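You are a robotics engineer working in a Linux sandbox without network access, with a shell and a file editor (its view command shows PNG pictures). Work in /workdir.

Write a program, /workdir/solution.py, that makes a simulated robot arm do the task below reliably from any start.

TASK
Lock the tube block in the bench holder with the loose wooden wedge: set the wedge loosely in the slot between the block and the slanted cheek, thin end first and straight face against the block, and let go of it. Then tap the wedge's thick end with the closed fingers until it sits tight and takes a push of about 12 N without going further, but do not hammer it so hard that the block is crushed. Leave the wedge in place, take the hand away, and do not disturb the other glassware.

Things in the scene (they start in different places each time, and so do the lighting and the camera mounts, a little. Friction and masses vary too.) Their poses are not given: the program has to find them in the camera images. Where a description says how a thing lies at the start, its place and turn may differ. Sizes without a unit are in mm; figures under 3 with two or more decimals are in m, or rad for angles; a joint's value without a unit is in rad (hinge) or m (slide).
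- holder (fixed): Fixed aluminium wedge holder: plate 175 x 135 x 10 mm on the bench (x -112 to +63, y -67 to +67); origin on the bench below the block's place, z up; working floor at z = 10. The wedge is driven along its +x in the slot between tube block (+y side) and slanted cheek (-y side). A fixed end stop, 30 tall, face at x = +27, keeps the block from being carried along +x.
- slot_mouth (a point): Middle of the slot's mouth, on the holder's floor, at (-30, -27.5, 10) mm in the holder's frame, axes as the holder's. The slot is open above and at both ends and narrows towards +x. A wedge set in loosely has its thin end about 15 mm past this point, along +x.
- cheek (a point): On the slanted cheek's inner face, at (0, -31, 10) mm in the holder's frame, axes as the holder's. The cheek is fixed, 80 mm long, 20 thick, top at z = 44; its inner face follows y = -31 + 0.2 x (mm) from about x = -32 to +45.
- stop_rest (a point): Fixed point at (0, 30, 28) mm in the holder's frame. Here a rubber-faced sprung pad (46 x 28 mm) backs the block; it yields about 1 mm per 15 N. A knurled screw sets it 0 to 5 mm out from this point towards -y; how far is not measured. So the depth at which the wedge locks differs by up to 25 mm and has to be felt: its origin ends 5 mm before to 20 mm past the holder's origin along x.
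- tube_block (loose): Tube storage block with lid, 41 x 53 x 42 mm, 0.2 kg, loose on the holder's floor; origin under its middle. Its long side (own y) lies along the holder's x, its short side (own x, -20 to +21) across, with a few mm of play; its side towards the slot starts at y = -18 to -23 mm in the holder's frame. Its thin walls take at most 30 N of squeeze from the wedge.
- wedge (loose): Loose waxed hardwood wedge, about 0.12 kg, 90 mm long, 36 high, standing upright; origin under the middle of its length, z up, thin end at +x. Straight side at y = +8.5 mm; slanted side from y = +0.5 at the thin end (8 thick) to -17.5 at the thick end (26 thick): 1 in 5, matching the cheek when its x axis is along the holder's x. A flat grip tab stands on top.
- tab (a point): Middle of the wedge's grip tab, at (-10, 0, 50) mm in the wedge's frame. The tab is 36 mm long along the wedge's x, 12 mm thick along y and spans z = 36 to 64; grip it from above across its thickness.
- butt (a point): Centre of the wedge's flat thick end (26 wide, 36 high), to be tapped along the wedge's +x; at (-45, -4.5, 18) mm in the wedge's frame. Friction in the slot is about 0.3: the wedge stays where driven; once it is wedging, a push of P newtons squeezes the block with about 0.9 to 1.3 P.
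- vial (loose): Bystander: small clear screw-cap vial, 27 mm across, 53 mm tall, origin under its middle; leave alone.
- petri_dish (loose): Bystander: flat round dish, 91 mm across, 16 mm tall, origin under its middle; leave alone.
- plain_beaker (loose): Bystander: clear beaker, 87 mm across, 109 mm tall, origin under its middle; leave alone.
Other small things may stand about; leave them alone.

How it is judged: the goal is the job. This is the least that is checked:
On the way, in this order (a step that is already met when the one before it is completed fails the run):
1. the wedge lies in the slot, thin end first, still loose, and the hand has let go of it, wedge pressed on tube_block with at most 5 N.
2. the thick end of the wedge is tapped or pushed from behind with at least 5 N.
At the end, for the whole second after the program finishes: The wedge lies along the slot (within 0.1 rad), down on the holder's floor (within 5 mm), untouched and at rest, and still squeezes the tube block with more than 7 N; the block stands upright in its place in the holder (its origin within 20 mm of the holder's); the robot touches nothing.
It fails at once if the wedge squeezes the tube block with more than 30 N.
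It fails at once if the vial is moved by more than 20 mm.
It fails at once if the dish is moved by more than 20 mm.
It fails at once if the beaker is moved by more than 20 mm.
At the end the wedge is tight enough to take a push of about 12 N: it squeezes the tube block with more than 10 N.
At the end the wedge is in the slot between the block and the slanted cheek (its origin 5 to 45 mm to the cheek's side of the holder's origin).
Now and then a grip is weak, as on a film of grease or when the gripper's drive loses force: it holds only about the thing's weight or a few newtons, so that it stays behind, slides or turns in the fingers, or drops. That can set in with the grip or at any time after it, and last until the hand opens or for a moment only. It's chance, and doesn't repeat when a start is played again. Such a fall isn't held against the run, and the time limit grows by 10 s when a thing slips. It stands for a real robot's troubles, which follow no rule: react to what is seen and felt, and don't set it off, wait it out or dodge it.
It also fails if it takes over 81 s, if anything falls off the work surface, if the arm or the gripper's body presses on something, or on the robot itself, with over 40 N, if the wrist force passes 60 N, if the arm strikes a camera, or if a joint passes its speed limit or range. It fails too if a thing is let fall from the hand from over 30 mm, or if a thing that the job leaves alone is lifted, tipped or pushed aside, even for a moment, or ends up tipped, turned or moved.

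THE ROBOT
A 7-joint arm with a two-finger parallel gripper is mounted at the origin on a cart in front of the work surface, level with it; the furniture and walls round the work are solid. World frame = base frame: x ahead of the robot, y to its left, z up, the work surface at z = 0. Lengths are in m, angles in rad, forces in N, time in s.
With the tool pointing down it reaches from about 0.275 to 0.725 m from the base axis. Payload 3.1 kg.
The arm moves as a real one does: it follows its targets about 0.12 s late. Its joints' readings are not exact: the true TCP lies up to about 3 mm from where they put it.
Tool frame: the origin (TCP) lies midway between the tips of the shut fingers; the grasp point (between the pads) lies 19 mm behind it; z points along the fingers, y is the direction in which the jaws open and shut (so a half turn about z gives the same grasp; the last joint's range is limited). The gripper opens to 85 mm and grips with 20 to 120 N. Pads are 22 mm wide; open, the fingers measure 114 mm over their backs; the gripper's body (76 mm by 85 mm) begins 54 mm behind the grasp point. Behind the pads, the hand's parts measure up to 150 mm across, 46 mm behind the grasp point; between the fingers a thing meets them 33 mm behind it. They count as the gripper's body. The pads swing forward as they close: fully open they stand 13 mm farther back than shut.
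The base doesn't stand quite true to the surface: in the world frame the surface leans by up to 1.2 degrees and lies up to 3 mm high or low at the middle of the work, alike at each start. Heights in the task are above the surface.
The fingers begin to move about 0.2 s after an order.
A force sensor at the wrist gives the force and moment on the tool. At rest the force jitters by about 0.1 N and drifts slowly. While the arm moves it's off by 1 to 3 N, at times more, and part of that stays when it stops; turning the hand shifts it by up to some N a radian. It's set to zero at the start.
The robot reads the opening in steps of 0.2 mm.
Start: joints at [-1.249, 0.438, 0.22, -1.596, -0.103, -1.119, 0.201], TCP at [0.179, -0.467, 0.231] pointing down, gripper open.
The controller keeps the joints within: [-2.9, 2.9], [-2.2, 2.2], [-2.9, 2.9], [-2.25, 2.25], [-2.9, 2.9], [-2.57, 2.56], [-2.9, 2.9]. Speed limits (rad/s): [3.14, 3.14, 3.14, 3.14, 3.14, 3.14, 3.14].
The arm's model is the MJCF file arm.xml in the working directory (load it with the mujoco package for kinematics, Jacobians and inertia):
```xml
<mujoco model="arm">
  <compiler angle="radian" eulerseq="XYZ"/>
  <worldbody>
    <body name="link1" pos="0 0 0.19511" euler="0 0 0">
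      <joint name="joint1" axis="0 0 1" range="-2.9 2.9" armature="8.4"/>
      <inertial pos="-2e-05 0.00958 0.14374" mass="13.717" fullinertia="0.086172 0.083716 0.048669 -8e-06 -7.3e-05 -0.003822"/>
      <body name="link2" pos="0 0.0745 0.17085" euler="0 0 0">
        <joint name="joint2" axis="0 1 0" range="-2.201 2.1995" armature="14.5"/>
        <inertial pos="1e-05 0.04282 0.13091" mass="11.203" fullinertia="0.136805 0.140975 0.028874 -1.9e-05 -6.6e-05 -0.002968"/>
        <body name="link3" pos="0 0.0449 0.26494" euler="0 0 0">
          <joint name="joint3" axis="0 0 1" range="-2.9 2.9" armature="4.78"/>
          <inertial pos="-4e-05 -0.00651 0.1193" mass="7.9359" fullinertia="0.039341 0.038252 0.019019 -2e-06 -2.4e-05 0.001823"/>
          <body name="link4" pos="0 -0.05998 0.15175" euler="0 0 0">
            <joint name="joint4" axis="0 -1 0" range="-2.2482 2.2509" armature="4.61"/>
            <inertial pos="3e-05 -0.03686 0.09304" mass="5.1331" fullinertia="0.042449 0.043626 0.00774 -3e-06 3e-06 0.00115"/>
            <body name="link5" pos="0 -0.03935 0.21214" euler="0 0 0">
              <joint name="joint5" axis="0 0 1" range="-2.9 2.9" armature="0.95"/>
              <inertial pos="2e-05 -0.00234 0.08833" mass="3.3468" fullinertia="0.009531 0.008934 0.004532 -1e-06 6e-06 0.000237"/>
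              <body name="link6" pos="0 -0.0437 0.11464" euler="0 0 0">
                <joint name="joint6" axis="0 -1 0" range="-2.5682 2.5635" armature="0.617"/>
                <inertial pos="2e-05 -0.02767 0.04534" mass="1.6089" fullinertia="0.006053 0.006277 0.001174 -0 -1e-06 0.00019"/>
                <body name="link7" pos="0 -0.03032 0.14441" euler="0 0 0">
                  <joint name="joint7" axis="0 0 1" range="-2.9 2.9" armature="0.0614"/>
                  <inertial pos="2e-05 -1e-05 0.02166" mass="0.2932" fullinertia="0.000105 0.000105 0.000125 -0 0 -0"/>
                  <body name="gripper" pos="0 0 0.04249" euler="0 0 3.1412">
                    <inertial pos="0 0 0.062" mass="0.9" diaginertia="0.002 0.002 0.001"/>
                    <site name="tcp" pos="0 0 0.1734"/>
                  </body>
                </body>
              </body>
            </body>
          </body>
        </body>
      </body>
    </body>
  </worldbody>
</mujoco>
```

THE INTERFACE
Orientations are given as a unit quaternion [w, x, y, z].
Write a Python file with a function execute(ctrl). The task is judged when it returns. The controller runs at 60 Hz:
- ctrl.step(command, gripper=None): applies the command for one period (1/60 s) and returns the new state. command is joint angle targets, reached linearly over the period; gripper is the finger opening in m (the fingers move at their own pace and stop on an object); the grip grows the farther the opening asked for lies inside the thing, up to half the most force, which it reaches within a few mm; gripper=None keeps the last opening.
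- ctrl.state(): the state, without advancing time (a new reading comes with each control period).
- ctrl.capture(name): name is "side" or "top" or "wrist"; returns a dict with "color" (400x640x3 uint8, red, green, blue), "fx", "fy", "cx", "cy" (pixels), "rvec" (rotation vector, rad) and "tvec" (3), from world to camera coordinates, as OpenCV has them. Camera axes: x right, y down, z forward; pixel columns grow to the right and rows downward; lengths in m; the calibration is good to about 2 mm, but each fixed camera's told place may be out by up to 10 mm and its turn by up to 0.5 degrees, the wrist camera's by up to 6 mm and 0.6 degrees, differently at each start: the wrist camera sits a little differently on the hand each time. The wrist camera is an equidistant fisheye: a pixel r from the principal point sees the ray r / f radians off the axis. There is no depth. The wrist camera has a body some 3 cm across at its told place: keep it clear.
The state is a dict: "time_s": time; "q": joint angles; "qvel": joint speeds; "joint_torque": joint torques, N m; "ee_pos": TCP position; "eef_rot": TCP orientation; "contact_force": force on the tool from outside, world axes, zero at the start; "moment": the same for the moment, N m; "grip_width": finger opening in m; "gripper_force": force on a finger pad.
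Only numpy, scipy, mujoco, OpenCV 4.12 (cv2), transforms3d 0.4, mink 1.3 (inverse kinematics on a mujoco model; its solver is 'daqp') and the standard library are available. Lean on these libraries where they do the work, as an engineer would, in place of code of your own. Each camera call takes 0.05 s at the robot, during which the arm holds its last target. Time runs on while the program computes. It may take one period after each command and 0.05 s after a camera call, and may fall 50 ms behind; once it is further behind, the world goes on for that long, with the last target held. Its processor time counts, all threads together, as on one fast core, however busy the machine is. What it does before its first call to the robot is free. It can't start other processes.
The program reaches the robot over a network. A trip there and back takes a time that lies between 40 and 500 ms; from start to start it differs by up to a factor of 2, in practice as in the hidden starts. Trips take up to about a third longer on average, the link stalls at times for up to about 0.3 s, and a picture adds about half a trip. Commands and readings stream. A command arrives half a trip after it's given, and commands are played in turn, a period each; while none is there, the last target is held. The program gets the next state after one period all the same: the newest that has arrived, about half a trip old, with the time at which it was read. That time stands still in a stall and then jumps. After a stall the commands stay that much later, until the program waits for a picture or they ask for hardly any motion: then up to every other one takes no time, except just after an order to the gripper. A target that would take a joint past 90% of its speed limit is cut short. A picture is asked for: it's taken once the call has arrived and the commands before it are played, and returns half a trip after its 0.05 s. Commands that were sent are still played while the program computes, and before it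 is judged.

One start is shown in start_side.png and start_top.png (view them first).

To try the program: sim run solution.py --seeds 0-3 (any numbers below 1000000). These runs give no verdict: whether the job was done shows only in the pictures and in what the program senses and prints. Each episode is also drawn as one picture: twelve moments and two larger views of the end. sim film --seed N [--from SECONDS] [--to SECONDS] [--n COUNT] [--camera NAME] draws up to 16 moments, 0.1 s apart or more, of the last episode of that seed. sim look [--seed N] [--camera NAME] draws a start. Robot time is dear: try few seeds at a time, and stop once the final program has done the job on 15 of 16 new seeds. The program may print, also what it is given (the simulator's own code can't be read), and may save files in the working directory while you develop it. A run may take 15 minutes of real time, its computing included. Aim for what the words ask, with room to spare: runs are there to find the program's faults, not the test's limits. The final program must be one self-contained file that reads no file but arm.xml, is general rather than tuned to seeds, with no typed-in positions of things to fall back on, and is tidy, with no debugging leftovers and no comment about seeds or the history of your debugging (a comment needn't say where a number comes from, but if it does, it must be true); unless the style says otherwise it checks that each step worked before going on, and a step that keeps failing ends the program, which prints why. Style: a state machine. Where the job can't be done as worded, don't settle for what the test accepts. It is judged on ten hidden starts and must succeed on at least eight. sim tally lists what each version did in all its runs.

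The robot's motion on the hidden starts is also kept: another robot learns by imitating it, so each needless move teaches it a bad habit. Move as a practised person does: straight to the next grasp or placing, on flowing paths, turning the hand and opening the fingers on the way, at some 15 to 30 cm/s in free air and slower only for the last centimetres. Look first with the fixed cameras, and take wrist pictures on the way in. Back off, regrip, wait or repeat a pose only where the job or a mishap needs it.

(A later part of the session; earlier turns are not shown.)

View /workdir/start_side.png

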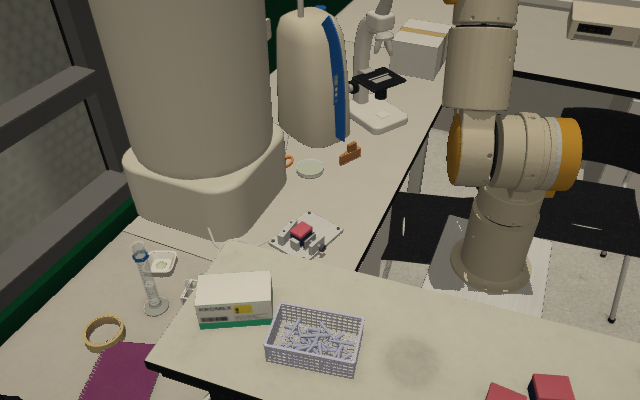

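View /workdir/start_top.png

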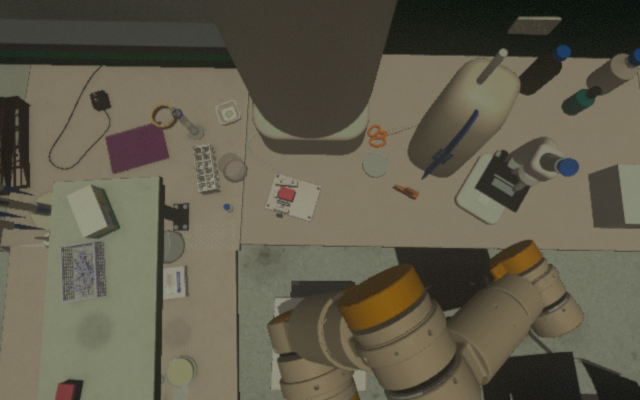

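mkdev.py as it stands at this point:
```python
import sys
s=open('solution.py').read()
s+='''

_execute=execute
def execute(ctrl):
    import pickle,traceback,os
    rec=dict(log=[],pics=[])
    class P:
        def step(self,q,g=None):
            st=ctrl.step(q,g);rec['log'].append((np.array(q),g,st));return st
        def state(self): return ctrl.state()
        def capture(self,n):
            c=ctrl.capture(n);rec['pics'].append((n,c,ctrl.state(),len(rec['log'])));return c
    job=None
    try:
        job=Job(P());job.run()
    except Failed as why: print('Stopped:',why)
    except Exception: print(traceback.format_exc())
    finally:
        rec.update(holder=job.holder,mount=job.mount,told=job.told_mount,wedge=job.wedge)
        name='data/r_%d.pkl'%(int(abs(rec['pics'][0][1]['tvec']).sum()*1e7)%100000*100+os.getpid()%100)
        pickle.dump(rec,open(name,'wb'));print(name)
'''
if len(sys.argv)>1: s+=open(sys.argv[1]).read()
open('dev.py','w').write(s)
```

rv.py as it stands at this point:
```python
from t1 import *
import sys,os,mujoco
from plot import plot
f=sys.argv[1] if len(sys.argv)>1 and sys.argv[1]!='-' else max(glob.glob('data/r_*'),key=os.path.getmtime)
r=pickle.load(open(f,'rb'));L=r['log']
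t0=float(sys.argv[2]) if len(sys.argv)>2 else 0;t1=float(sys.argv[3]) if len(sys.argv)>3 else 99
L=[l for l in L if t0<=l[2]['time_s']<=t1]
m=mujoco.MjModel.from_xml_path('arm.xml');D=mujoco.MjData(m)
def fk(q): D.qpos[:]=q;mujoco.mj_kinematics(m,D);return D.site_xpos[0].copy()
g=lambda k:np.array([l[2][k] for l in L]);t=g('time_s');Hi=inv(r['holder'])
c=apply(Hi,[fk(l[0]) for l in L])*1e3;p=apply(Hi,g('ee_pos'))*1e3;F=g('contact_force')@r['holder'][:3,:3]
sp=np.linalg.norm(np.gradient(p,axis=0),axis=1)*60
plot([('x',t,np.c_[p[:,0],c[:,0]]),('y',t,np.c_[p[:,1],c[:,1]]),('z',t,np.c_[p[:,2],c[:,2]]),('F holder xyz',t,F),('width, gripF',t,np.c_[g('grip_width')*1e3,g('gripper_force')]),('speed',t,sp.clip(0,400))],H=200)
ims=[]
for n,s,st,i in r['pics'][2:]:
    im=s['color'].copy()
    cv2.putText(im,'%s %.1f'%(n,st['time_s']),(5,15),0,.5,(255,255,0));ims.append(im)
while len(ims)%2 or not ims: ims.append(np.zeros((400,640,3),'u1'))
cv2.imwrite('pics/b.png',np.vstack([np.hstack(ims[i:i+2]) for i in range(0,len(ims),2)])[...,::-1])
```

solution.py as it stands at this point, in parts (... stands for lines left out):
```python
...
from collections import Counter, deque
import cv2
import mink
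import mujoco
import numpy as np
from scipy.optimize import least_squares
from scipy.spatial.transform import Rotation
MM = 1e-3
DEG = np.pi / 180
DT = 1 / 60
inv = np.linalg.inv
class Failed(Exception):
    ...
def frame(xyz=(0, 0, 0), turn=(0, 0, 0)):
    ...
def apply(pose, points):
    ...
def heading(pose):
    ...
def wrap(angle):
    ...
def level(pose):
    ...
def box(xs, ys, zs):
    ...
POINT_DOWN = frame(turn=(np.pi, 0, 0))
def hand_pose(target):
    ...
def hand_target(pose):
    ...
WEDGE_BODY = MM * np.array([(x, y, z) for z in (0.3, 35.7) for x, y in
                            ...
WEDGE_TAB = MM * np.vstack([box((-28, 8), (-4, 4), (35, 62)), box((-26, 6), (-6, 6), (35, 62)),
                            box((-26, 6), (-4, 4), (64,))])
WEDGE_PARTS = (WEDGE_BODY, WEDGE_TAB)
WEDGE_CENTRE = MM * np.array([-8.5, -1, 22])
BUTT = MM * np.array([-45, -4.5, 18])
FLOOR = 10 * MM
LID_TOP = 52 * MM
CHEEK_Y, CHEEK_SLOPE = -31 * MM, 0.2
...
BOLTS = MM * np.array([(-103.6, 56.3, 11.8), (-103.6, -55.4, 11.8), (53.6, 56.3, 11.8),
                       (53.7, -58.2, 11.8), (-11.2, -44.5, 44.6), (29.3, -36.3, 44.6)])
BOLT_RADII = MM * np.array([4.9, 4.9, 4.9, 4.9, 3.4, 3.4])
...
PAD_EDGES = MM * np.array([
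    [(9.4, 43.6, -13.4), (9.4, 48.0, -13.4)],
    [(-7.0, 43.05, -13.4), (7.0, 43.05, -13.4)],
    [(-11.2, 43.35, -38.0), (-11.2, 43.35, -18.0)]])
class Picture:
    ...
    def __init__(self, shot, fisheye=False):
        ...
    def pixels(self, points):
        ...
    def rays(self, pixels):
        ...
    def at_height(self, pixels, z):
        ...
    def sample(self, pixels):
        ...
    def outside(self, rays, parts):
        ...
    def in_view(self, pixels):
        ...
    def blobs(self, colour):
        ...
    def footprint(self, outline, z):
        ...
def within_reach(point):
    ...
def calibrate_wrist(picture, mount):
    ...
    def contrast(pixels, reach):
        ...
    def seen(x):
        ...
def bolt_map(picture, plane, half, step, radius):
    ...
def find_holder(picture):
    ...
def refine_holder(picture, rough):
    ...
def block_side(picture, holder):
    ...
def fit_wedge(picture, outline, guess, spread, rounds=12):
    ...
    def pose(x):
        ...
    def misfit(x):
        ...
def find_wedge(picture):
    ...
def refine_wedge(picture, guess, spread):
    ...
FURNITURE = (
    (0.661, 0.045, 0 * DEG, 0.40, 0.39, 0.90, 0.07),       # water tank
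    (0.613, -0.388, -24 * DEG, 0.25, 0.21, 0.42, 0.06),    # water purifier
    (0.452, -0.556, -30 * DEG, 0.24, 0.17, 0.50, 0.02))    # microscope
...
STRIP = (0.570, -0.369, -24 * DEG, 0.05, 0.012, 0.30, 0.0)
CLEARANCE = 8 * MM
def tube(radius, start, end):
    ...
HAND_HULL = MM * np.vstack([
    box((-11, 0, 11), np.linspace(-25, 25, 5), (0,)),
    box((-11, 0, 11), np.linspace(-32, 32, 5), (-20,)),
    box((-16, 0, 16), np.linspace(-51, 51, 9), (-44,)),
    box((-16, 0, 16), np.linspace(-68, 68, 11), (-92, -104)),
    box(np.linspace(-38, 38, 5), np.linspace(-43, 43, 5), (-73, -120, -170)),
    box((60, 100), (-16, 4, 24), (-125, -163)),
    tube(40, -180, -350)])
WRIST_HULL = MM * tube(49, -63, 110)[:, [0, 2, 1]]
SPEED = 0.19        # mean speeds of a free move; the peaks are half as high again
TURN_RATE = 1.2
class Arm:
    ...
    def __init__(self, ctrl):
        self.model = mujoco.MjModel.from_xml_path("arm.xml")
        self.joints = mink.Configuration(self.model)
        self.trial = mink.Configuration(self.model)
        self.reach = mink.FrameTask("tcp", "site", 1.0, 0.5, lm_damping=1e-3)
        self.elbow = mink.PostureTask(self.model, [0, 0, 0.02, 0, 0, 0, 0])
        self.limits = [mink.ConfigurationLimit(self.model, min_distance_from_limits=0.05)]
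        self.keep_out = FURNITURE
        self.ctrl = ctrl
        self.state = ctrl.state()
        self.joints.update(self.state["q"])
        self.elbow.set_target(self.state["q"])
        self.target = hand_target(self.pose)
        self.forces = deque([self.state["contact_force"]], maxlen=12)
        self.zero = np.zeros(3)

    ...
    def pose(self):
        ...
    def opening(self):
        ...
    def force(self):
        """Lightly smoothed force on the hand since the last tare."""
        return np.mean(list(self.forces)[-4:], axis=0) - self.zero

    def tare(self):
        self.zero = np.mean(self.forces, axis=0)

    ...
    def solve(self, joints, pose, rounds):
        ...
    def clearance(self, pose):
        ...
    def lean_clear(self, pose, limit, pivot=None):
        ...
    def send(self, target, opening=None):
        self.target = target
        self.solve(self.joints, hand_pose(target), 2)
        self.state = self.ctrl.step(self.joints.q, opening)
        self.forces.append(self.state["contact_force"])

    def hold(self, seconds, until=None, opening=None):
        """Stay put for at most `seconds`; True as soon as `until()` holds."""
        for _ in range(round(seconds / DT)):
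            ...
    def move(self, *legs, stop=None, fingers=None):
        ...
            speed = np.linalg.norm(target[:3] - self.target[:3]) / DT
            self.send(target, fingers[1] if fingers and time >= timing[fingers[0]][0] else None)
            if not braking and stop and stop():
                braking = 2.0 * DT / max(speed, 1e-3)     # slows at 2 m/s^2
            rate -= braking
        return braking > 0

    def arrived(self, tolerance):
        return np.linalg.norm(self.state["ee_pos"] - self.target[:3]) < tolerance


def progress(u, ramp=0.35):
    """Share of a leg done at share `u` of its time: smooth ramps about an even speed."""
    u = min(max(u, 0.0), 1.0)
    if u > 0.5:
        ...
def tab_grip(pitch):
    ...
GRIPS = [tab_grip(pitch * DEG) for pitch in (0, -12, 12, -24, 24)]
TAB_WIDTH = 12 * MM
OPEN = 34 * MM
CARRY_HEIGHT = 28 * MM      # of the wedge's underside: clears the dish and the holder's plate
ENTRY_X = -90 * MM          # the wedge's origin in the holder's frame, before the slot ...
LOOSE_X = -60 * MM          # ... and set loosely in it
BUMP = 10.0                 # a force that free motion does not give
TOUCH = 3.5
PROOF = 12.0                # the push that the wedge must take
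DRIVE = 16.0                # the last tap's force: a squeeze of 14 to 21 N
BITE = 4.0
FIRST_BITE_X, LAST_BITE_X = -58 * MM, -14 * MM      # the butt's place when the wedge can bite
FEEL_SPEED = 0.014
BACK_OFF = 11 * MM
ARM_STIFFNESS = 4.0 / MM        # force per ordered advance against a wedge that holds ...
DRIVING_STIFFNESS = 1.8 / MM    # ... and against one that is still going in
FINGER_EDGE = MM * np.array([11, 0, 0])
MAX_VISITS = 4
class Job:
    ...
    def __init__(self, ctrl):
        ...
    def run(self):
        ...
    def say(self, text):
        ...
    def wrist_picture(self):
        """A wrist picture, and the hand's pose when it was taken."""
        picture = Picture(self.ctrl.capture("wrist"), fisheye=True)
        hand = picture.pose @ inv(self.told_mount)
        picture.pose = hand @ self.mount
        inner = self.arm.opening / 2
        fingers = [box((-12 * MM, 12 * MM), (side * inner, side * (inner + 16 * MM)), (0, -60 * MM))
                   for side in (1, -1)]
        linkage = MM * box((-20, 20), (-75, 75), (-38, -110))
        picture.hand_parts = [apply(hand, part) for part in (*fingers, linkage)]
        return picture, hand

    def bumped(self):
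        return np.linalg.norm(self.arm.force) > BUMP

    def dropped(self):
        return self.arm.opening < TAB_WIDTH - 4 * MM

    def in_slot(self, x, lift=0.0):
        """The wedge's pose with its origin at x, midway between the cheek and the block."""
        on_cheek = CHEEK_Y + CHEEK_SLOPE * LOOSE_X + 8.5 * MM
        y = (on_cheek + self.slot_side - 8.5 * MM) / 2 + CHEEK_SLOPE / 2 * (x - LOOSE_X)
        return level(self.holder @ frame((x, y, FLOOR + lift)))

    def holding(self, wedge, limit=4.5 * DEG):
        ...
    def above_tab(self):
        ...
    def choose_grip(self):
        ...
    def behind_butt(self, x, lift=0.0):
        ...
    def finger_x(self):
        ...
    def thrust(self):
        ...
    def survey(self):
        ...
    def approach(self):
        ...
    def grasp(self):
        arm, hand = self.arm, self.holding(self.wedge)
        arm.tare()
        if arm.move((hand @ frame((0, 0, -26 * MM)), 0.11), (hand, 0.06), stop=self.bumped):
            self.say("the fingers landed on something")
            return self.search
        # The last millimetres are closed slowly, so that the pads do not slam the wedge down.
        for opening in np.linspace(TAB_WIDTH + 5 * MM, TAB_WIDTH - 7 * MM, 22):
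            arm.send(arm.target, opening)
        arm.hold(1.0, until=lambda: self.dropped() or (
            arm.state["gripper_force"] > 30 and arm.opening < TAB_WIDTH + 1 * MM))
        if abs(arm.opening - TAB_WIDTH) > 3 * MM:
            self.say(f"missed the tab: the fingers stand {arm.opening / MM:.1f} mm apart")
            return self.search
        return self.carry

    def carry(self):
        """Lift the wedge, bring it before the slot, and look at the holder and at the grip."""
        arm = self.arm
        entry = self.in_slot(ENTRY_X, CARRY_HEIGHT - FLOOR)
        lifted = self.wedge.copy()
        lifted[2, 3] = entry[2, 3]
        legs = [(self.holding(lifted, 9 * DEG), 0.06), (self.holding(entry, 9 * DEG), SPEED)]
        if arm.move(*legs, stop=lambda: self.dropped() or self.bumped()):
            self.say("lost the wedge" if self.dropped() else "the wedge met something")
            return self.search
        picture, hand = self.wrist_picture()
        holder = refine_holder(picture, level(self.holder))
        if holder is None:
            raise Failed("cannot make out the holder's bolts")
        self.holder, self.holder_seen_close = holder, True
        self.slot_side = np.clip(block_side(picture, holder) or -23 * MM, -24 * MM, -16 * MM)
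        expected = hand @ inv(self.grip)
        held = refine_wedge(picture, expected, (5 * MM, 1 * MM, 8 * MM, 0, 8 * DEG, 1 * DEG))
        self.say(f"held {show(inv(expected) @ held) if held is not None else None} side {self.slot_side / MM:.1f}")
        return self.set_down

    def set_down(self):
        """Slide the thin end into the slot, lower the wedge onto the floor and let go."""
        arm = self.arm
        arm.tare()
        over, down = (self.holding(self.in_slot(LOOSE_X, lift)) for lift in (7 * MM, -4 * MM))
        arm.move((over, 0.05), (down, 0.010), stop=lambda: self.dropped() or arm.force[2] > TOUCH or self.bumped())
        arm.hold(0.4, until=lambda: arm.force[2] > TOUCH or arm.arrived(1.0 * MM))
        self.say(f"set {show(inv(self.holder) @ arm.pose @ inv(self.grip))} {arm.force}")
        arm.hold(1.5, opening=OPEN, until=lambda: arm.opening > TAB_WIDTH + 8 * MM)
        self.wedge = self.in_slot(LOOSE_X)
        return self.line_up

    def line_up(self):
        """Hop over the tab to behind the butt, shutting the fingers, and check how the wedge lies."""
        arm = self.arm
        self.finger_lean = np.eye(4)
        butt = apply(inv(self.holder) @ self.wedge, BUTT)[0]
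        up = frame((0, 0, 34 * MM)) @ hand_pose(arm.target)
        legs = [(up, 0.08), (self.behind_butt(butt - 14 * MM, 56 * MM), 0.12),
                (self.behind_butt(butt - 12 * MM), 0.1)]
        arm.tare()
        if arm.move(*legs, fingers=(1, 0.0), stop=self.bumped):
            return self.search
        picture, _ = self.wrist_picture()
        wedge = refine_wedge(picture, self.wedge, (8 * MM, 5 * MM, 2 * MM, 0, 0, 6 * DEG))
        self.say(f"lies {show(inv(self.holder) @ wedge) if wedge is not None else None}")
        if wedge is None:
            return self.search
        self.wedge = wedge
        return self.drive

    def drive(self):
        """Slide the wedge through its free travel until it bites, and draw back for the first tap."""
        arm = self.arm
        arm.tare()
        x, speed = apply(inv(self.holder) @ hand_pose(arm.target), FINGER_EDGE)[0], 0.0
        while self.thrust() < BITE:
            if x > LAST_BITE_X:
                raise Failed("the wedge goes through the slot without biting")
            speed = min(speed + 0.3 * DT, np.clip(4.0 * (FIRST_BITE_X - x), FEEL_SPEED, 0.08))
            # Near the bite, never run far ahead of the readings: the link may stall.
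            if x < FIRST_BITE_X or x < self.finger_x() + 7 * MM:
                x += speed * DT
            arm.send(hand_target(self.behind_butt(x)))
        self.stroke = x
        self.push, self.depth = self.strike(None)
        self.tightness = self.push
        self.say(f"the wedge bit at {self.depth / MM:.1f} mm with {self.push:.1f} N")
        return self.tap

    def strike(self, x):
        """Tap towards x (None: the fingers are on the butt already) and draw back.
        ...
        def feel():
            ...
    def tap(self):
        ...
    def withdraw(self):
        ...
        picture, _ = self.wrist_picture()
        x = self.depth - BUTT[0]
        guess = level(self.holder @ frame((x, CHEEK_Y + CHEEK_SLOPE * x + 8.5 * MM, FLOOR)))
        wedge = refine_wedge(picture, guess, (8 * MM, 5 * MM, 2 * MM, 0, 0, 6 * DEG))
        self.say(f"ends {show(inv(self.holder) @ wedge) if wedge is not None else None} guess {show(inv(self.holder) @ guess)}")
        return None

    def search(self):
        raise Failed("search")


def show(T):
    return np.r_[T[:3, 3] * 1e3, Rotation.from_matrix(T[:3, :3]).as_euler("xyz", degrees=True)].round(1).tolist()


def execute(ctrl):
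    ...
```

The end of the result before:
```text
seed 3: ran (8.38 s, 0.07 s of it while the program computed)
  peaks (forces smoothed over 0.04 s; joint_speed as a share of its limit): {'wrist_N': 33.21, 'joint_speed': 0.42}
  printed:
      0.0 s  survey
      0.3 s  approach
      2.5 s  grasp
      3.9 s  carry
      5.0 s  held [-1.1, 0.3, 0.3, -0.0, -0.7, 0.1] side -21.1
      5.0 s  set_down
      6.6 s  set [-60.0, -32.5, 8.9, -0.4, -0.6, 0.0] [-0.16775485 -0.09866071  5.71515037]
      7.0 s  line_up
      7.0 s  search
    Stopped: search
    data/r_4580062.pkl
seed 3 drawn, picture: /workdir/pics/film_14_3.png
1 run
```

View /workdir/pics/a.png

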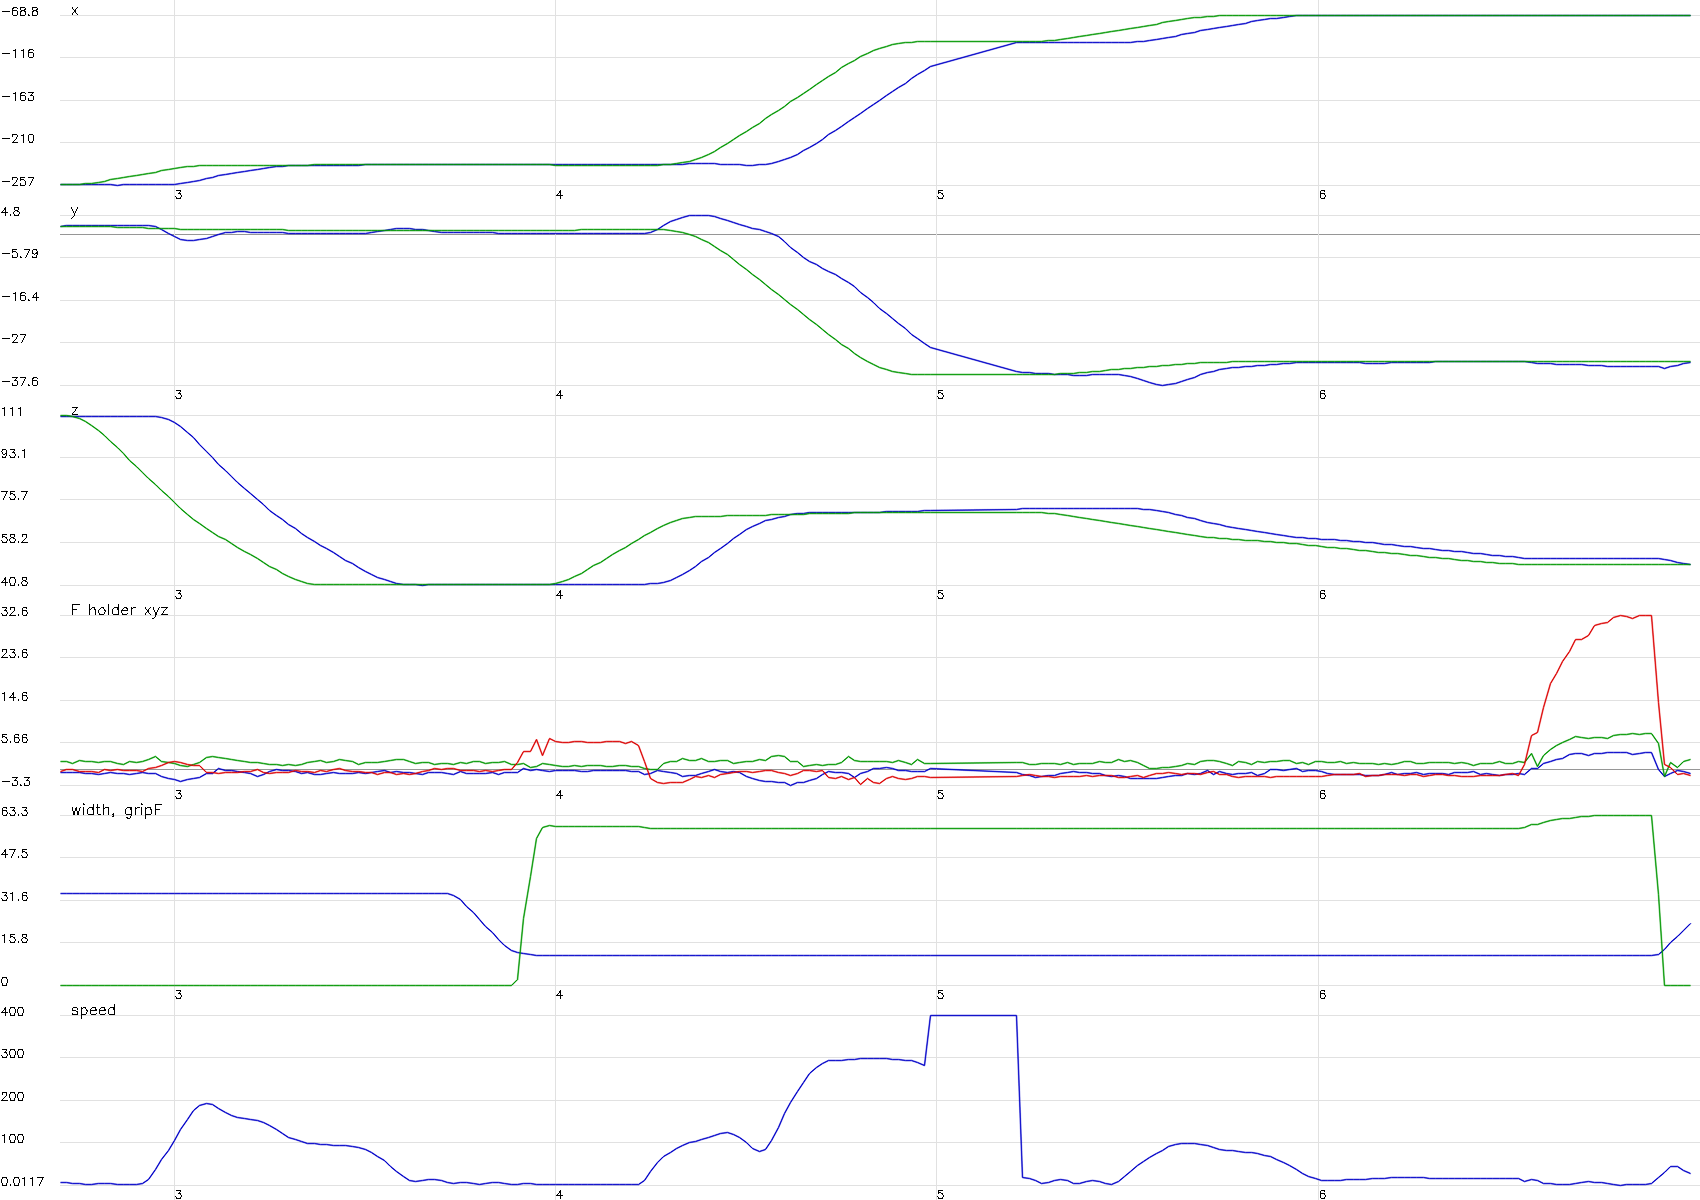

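```bash
cd /workdir; python - <<'E'
s=open('solution.py').read()
def rep(a,b):
    global s
    assert a in s,a
    s=s.replace(a,b)
rep('''        self.forces = deque([self.state["contact_force"]], maxlen=12)
        self.zero = np.zeros(3)
''','''        self.forces = deque([self.state["contact_force"]], maxlen=4)
        self.rest_forces = []
        self.zero = np.zeros(3)
''')
rep("np.mean(list(self.forces)[-4:], axis=0) - self.zero","np.mean(self.forces, axis=0) - self.zero")
rep('''        self.zero = np.mean(self.forces, axis=0)
''','''        """Zero the force on the next readings: the arm lags, so they still show it at rest."""
        self.state = self.ctrl.state()
        self.zero = self.state["contact_force"]
        self.forces.extend([self.zero] * self.forces.maxlen)
        self.rest_forces = [self.zero]
''')
rep('''        self.forces.append(self.state["contact_force"])
''','''        self.forces.append(self.state["contact_force"])
        if len(self.rest_forces) < 10:
            self.rest_forces.append(self.state["contact_force"])
            self.zero = np.mean(self.rest_forces, axis=0)
''')
rep('''        hand = picture.pose @ inv(self.told_mount)
        picture.pose = hand @ self.mount
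        inner = self.arm.opening / 2
        fingers = [box((-12 * MM, 12 * MM), (side * inner, side * (inner + 16 * MM)), (0, -60 * MM))
                   for side in (1, -1)]
        linkage = MM * box((-20, 20), (-75, 75), (-38, -110))
        picture.hand_parts = [apply(hand, part) for part in (*fingers, linkage)]
''','''        self.arm.tare()
        hand = picture.pose @ inv(self.told_mount)
        picture.pose = hand @ self.mount
        gap = self.arm.opening / 2 / MM
        finger = box((-12, 12), (gap, gap + 16), (0, -60))
        linkage = box((-20, 20), (gap + 1, 75), (-38, -110))
        palm = box((-20, 9), (-75, 75), (-70, -110))
        parts = (finger, finger * (1, -1, 1), linkage, linkage * (1, -1, 1), palm)
        picture.hand_parts = [apply(hand, MM * part) for part in parts]
''')
rep('''        arm, hand = self.arm, self.holding(self.wedge)
        arm.tare()
''','''        arm, hand = self.arm, self.holding(self.wedge)
''')
a=s.index("    def carry(self):");b=s.index("    def drive(self):")
s=s[:a]+'''    def carry(self):
        """Lift the wedge, bring it before the slot, and look at the holder and at the grip."""
        arm = self.arm
        entry = self.in_slot(ENTRY_X, CARRY_HEIGHT - FLOOR)
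        lifted = level(self.wedge)
        lifted[2, 3] = entry[2, 3]
        legs = [(self.holding(lifted, 9 * DEG), 0.06), (self.holding(entry, 9 * DEG), SPEED)]
        if arm.move(*legs, stop=self.mishap):
            return self.search
        picture, hand = self.wrist_picture()
        if self.mishap():
            return self.search
        self.look_at_holder(picture)
        expected = hand @ inv(self.grip)
        held = refine_wedge(picture, expected, (1.5 * MM, 1 * MM, 8 * MM, 0, 8 * DEG, 1 * DEG))
        if held is None:
            self.say("the wedge is not in the fingers as it should be")
            return self.search
        slip = inv(expected) @ held
        slid, turned = -apply(slip, WEDGE_CENTRE)[2] + WEDGE_CENTRE[2], np.arcsin(slip[0, 2])
        self.say(f"held {show(slip)} side {self.slot_side / MM:.1f}")
        if slid > 3 * MM or abs(turned) > 4 * DEG:
            self.say(f"the wedge slid {slid / MM:.0f} mm and turned {turned / DEG:.0f} degrees in the fingers")
            self.grip = frame((0, 0, 1.5 * MM)) @ inv(held) @ hand
        return self.set_down

    def set_down(self):
        """Slide the thin end into the slot, lower the wedge onto the floor and let go."""
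        arm = self.arm
        over, down = (self.holding(self.in_slot(LOOSE_X, lift), 6 * DEG) for lift in (7 * MM, -0.3 * MM))
        if arm.move((over, 0.05), (down, 0.012), stop=lambda: self.mishap(TOUCH)):
            if self.dropped():
                return self.search
            arm.ease_off()
        arm.hold(1.5, opening=OPEN, until=lambda: arm.opening > TAB_WIDTH + 6 * MM)
        self.wedge = level(arm.pose @ inv(self.grip))
        self.wedge[2, 3] = self.in_slot(LOOSE_X)[2, 3]
        self.say(f"set {show(inv(self.holder) @ arm.pose @ inv(self.grip))}")
        return self.line_up if self.lies_in_slot() else self.search

    def line_up(self):
        """Hop over the tab to behind the butt, shutting the fingers, and check how the wedge lies."""
        arm = self.arm
        self.finger_lean = np.eye(4)
        last = self.behind_butt(LAST_BITE_X - 8 * MM)
        leant = arm.lean_clear(last, 12 * DEG)
        if leant is None:
            raise Failed("the furniture leaves no room to tap the wedge")
        self.finger_lean[:3, :3] = (inv(last) @ leant)[:3, :3]
        butt = apply(inv(self.holder) @ self.wedge, BUTT)[0]
        up = hand_pose(arm.target)
        rise = self.wedge[2, 3] + 76 * MM - up[2, 3]
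        legs = [(frame((0, 0, rise)) @ up, 0.08)] if rise > 0 else []
        legs += [(self.behind_butt(butt - 14 * MM, 57 * MM), 0.12), (self.behind_butt(butt - 12 * MM), 0.1)]
        if arm.move(*legs, fingers=(len(legs) - 2, 0.0), stop=self.bumped):
            self.say("the fingers landed on something")
            return self.search
        picture, _ = self.wrist_picture()
        wedge = refine_wedge(picture, self.wedge, (8 * MM, 5 * MM, 2 * MM, 0, 0, 6 * DEG))
        if wedge is not None:
            self.wedge = wedge
            self.say(f"lies {show(inv(self.holder) @ wedge)}")
        if wedge is None or not self.lies_in_slot():
            self.say("the wedge does not lie in the slot")
            return self.search
        return self.drive

'''+s[b:]
rep('''        arm = self.arm
        arm.tare()
        x, speed''','''        arm = self.arm
        x, speed''')
rep('''    def in_slot(self, x, lift=0.0):''','''    def mishap(self, limit=BUMP):
        """Has the held wedge been lost, or met something? While not, note where it is."""
        if self.dropped():
            self.say("the wedge has slipped out of the fingers")
            return True
        self.wedge = self.arm.pose @ inv(self.grip)
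        return np.linalg.norm(self.arm.force) > limit

    def look_at_holder(self, picture):
        holder = refine_holder(picture, level(self.holder))
        if holder is not None:
            self.holder, self.holder_seen_close = holder, True
            self.slot_side = np.clip(block_side(picture, holder) or self.slot_side, -24 * MM, -16 * MM)
        elif not self.holder_seen_close:
            raise Failed("cannot make out the holder's bolts")

    def lies_in_slot(self):
        """Does the wedge stand with its thin end past the block's corner, pointing down the slot?"""
        wedge = inv(self.holder) @ self.wedge
        x, y, _ = apply(wedge, (45 * MM, 4.5 * MM, 0))
        return (wedge[2, 2] > np.cos(10 * DEG) and abs(heading(wedge)) < 10 * DEG and x > -23 * MM
                and CHEEK_Y + CHEEK_SLOPE * x < y < CHEEK_Y + CHEEK_SLOPE * x + 16 * MM)

    def in_slot(self, x, lift=0.0):''')
rep('''    def arrived(self, tolerance):
        return np.linalg.norm(self.state["ee_pos"] - self.target[:3]) < tolerance
''','''    def ease_off(self):
        """Take the target back to where the hand is, so that it stops pressing on what it met."""
        for target in np.linspace(self.target, hand_target(self.pose), 5)[1:]:
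            self.send(target)
''')
rep("TOUCH = 3.5","TOUCH = 6.0")
rep('''    def search(self):
        raise Failed("search")
''','''    def search(self):
        raise Failed("search")
''')
open('solution.py','w').write(s)
E
python mkdev.py; sim run dev.py --seeds 3; python rv.py - 5
```

View /workdir/pics/a.png

```text
seed 3: ran (18.49 s, 0.05 s of it while the program computed)
  peaks (forces smoothed over 0.04 s; joint_speed as a share of its limit): {'wrist_N': 17.93, 'joint_speed': 0.42}
  printed:
      0.0 s  survey
      0.3 s  approach
      2.7 s  grasp
      3.9 s  carry
      5.2 s  held [-0.9, 0.2, 1.8, 0.0, -0.7, -0.0] side -21.1
      5.2 s  set_down
      6.6 s  set [-60.0, -32.2, 9.8, -0.3, -0.6, 0.0]
      6.6 s  line_up
      8.0 s  lies [-59.9, -31.6, 10.8, -0.3, -0.7, 0.2]
      8.0 s  drive
     11.5 s  the wedge bit at -36.0 mm with 8.2 N
     11.5 s  tap
     12.8 s  tapped with 13.1 N (aim 14.2, -30.7); the fingers went +1.82 mm further
     12.8 s  tap
     13.9 s  tapped with 13.3 N (aim 16.0, -29.0); the fingers went +1.43 mm further
     13.9 s  tap
     15.1 s  tapped with 16.5 N (aim 16.0, -27.5); the fingers went +0.55 mm further
     15.1 s  tap
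     16.1 s  tapped with 13.4 N (aim 13.5, -28.3); the fingers went -0.09 mm further
     16.1 s  withdraw
     17.1 s  ends [13.5, -20.2, 10.2, -0.3, -0.7, -0.0] guess [12.8, -19.9, 10.0, -0.3, -0.7, 0.0]
    data/r_4580007.pkl
seed 3 drawn, picture: /workdir/pics/film_15_3.png
1 run
```

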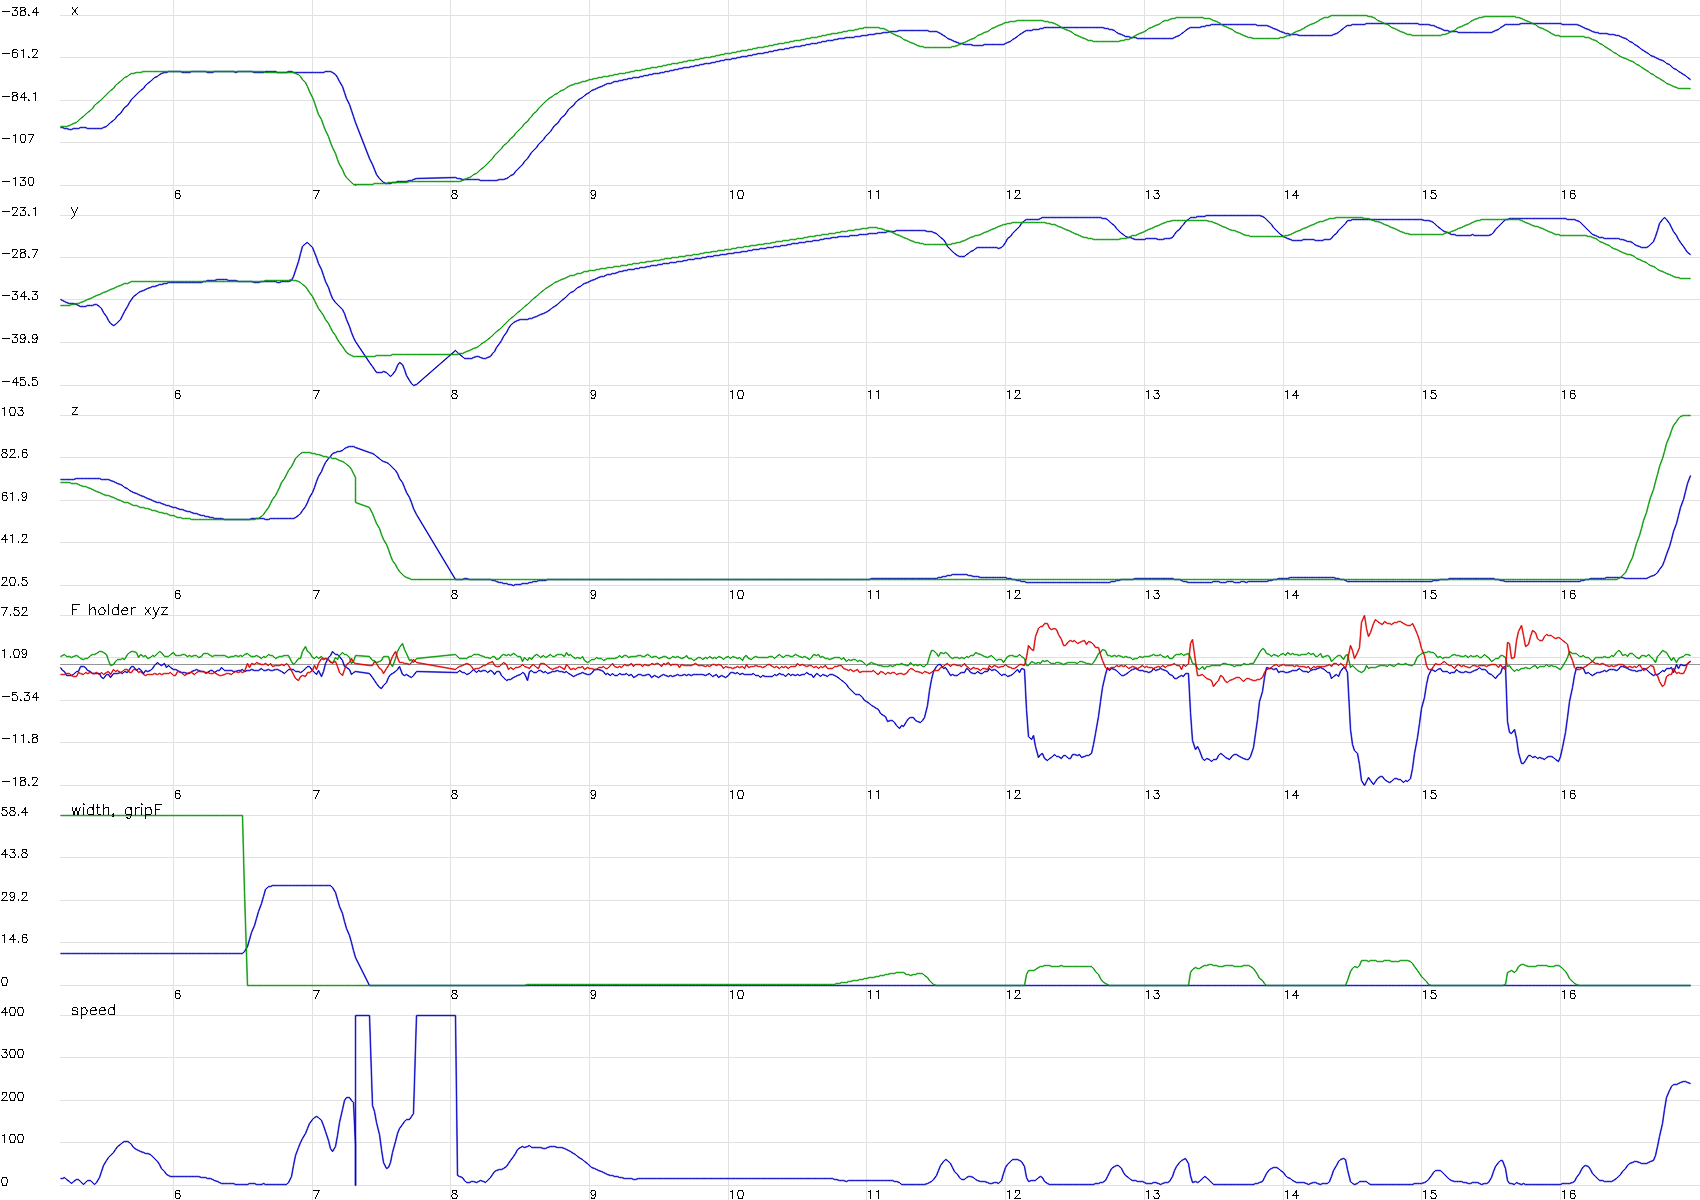

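View /workdir/pics/film_15_3.png

```bash
cd /workdir; sim run dev.py --seeds 0,14,20,28,31,55 | grep -v ' s  tap$'
```

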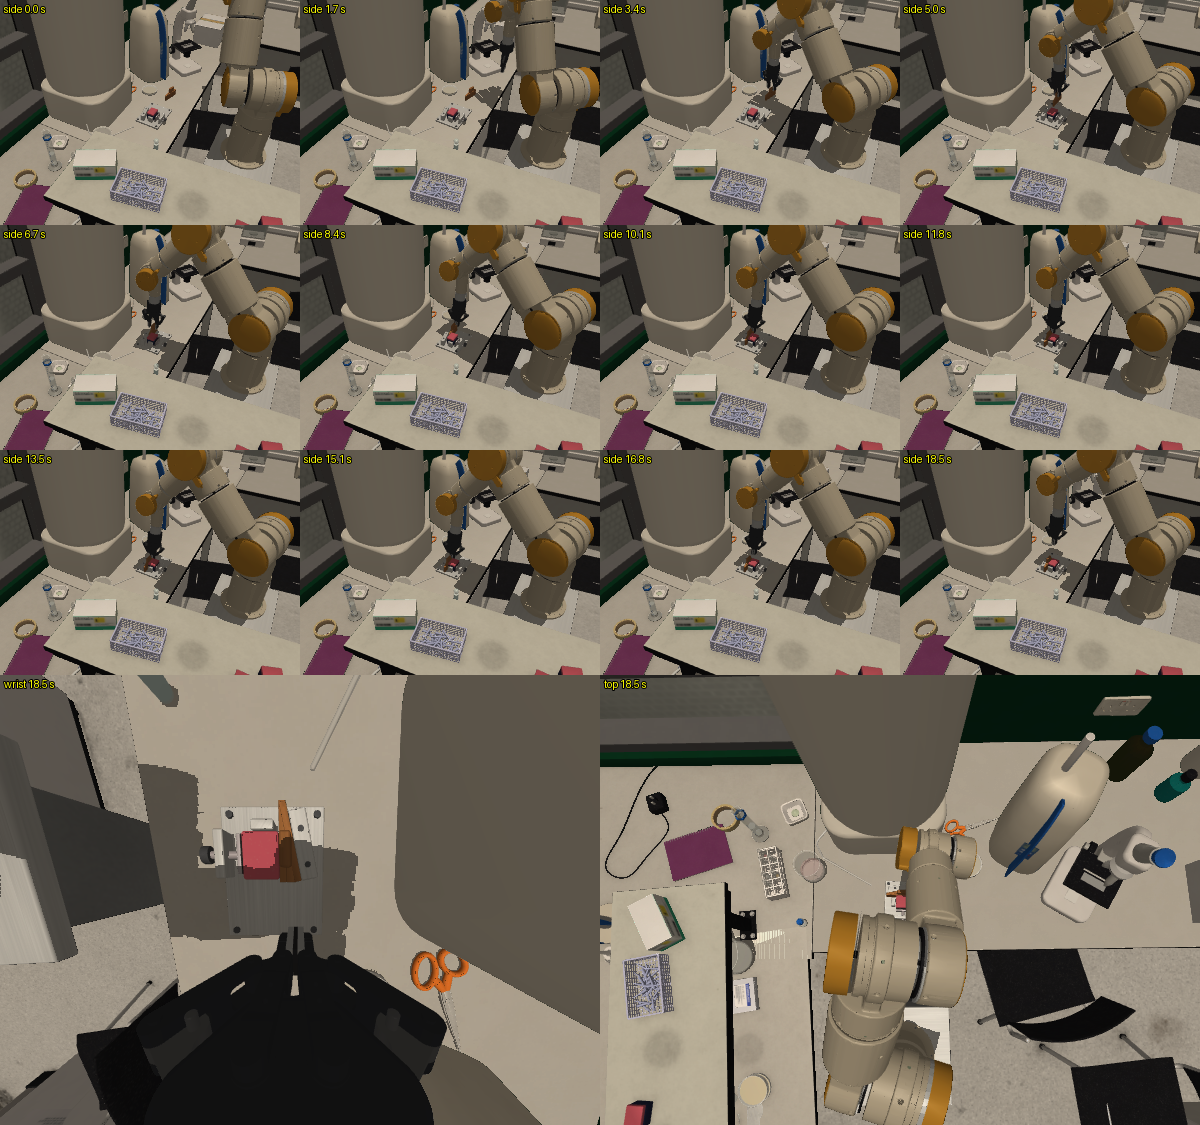

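```text
seed 0: ran (17.45 s, 0.09 s of it while the program computed)
  peaks (forces smoothed over 0.04 s; joint_speed as a share of its limit): {'wrist_N': 32.16, 'joint_speed': 0.43}
  printed:
      0.0 s  survey
      0.2 s  approach
      3.3 s  grasp
      4.4 s  carry
      5.4 s  held [0.7, 0.0, -0.6, 0.0, -2.2, -0.1] side -20.1
      5.4 s  set_down
      6.8 s  set [-58.8, -30.3, 10.6, -0.0, -0.8, -0.0]
      6.8 s  line_up
      8.1 s  lies [-59.9, -31.6, 10.7, -0.2, -0.7, -0.1]
      8.1 s  drive
     10.8 s  the wedge bit at -47.1 mm with 8.2 N
     12.0 s  tapped with 10.9 N (aim 14.2, -41.7); the fingers went +2.08 mm further
     13.1 s  tapped with 14.5 N (aim 16.0, -38.9); the fingers went +2.07 mm further
     14.2 s  tapped with 16.3 N (aim 16.0, -38.0); the fingers went +0.47 mm further
     15.2 s  tapped with 13.8 N (aim 13.5, -38.7); the fingers went -0.07 mm further
     15.2 s  withdraw
     16.1 s  ends [2.6, -22.2, 11.6, -0.2, -0.7, -0.1] guess [2.6, -22.0, 10.0, -0.2, -0.7, 0.0]
    data/r_931359.pkl
seed 14: ran (8.41 s, 0.07 s of it while the program computed)
  peaks (forces smoothed over 0.04 s; joint_speed as a share of its limit): {'wrist_N': 8.88, 'joint_speed': 0.33}
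  printed:
      0.0 s  survey
      0.4 s  approach
      2.8 s  approach
      3.3 s  grasp
      4.5 s  carry
      7.1 s  the wedge is not in the fingers as it should be
      7.1 s  search
    Stopped: search
    data/r_7978661.pkl
seed 20: ran (2.76 s, 0.27 s of it while the program computed)
  peaks (forces smoothed over 0.04 s; joint_speed as a share of its limit): {'wrist_N': 0.29, 'joint_speed': 0.0}
  printed:
      0.0 s  survey
      0.3 s  cannot make out the wedge
      0.3 s  survey
      0.7 s  cannot make out the wedge
      0.7 s  survey
      1.0 s  cannot make out the wedge
      1.0 s  survey
      1.4 s  cannot make out the wedge
    Stopped: step 'survey' keeps failing
    data/r_7788564.pkl
seed 28: ran (18.59 s, 0.07 s of it while the program computed)
  peaks (forces smoothed over 0.04 s; joint_speed as a share of its limit): {'wrist_N': 14.93, 'joint_speed': 0.39}
  printed:
      0.0 s  survey
      0.3 s  approach
      3.0 s  grasp
      4.2 s  carry
      6.1 s  held [-0.5, 0.2, 2.8, -0.0, -0.6, 0.1] side -21.5
      6.1 s  set_down
      7.5 s  set [-59.1, -34.0, 10.7, -3.9, -2.2, 0.1]
      7.5 s  line_up
      8.9 s  lies [-59.6, -32.5, 12.1, -0.2, -0.4, 0.3]
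      8.9 s  drive
     11.6 s  the wedge bit at -46.2 mm with 7.3 N
     12.8 s  tapped with 11.2 N (aim 13.3, -41.2); the fingers went +1.63 mm further
     14.1 s  tapped with 13.9 N (aim 16.0, -38.6); the fingers went +1.40 mm further
     15.2 s  tapped with 15.0 N (aim 16.0, -37.4); the fingers went +0.71 mm further
     16.3 s  tapped with 13.4 N (aim 13.5, -37.8); the fingers went -0.01 mm further
     16.3 s  withdraw
     17.2 s  ends [3.2, -22.3, 13.1, -0.2, -0.4, -0.1] guess [2.5, -22.0, 10.0, -0.2, -0.4, 0.0]
    data/r_8876563.pkl
seed 31: ran (19.53 s, 0.09 s of it while the program computed)
  peaks (forces smoothed over 0.04 s; joint_speed as a share of its limit): {'wrist_N': 15.53, 'joint_speed': 0.5}
  printed:
      0.0 s  survey
      0.3 s  approach
      3.1 s  grasp
      4.4 s  carry
      5.9 s  held [-0.6, 0.3, 2.2, 0.0, 2.2, 0.3] side -22.2
      5.9 s  set_down
      7.4 s  set [-59.6, -32.8, 9.9, -0.3, -0.3, 0.1]
      7.4 s  line_up
      9.3 s  lies [-57.8, -31.9, 11.9, -0.3, -0.4, 0.4]
      9.3 s  drive
     12.5 s  the wedge bit at -42.5 mm with 7.5 N
     13.7 s  tapped with 12.1 N (aim 13.5, -37.1); the fingers went +1.86 mm further
     14.9 s  tapped with 13.5 N (aim 16.0, -34.9); the fingers went +1.22 mm further
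     16.1 s  tapped with 15.1 N (aim 16.0, -33.6); the fingers went +0.84 mm further
     17.2 s  tapped with 13.6 N (aim 13.5, -34.0); the fingers went +0.10 mm further
     17.2 s  withdraw
     18.2 s  ends [7.5, -22.0, 13.4, -0.3, -0.4, -0.0] guess [6.5, -21.2, 10.0, -0.3, -0.4, 0.0]
    data/r_6645493.pkl
seed 55: ran (20.66 s)
  peaks (forces smoothed over 0.04 s; joint_speed as a share of its limit): {'wrist_N': 21.09, 'joint_speed': 0.47}
  printed:
      0.0 s  survey
      0.4 s  approach
      2.7 s  grasp
      3.9 s  carry
      6.2 s  held [-2.1, 0.4, -0.8, 0.0, 0.2, 0.2] side -20.3
      6.2 s  set_down
      7.8 s  set [-60.1, -31.2, 10.2, -0.1, -0.7, -0.0]
      7.8 s  line_up
      9.4 s  lies [-60.4, -32.2, 10.9, -0.2, -0.7, 0.2]
      9.4 s  drive
     13.6 s  the wedge bit at -25.8 mm with 7.7 N
     14.9 s  tapped with 11.2 N (aim 13.7, -20.9); the fingers went +1.39 mm further
     16.1 s  tapped with 13.5 N (aim 16.0, -18.2); the fingers went +1.75 mm further
     17.2 s  tapped with 15.2 N (aim 16.0, -16.9); the fingers went +0.98 mm further
     18.3 s  tapped with 13.9 N (aim 13.5, -17.3); the fingers went -0.03 mm further
     18.3 s  withdraw
     19.3 s  ends [23.8, -18.3, 11.0, -0.2, -0.7, -0.1] guess [23.3, -17.8, 10.0, -0.2, -0.7, 0.0]
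    data/r_8952801.pkl
seed 0 drawn, picture: /workdir/pics/film_21_0.png
seed 14 drawn, picture: /workdir/pics/film_21_14.png
seed 28 drawn, picture: /workdir/pics/film_21_28.png
seed 31 drawn, picture: /workdir/pics/film_21_31.png
seed 55 drawn, picture: /workdir/pics/film_21_55.png
6 run
```

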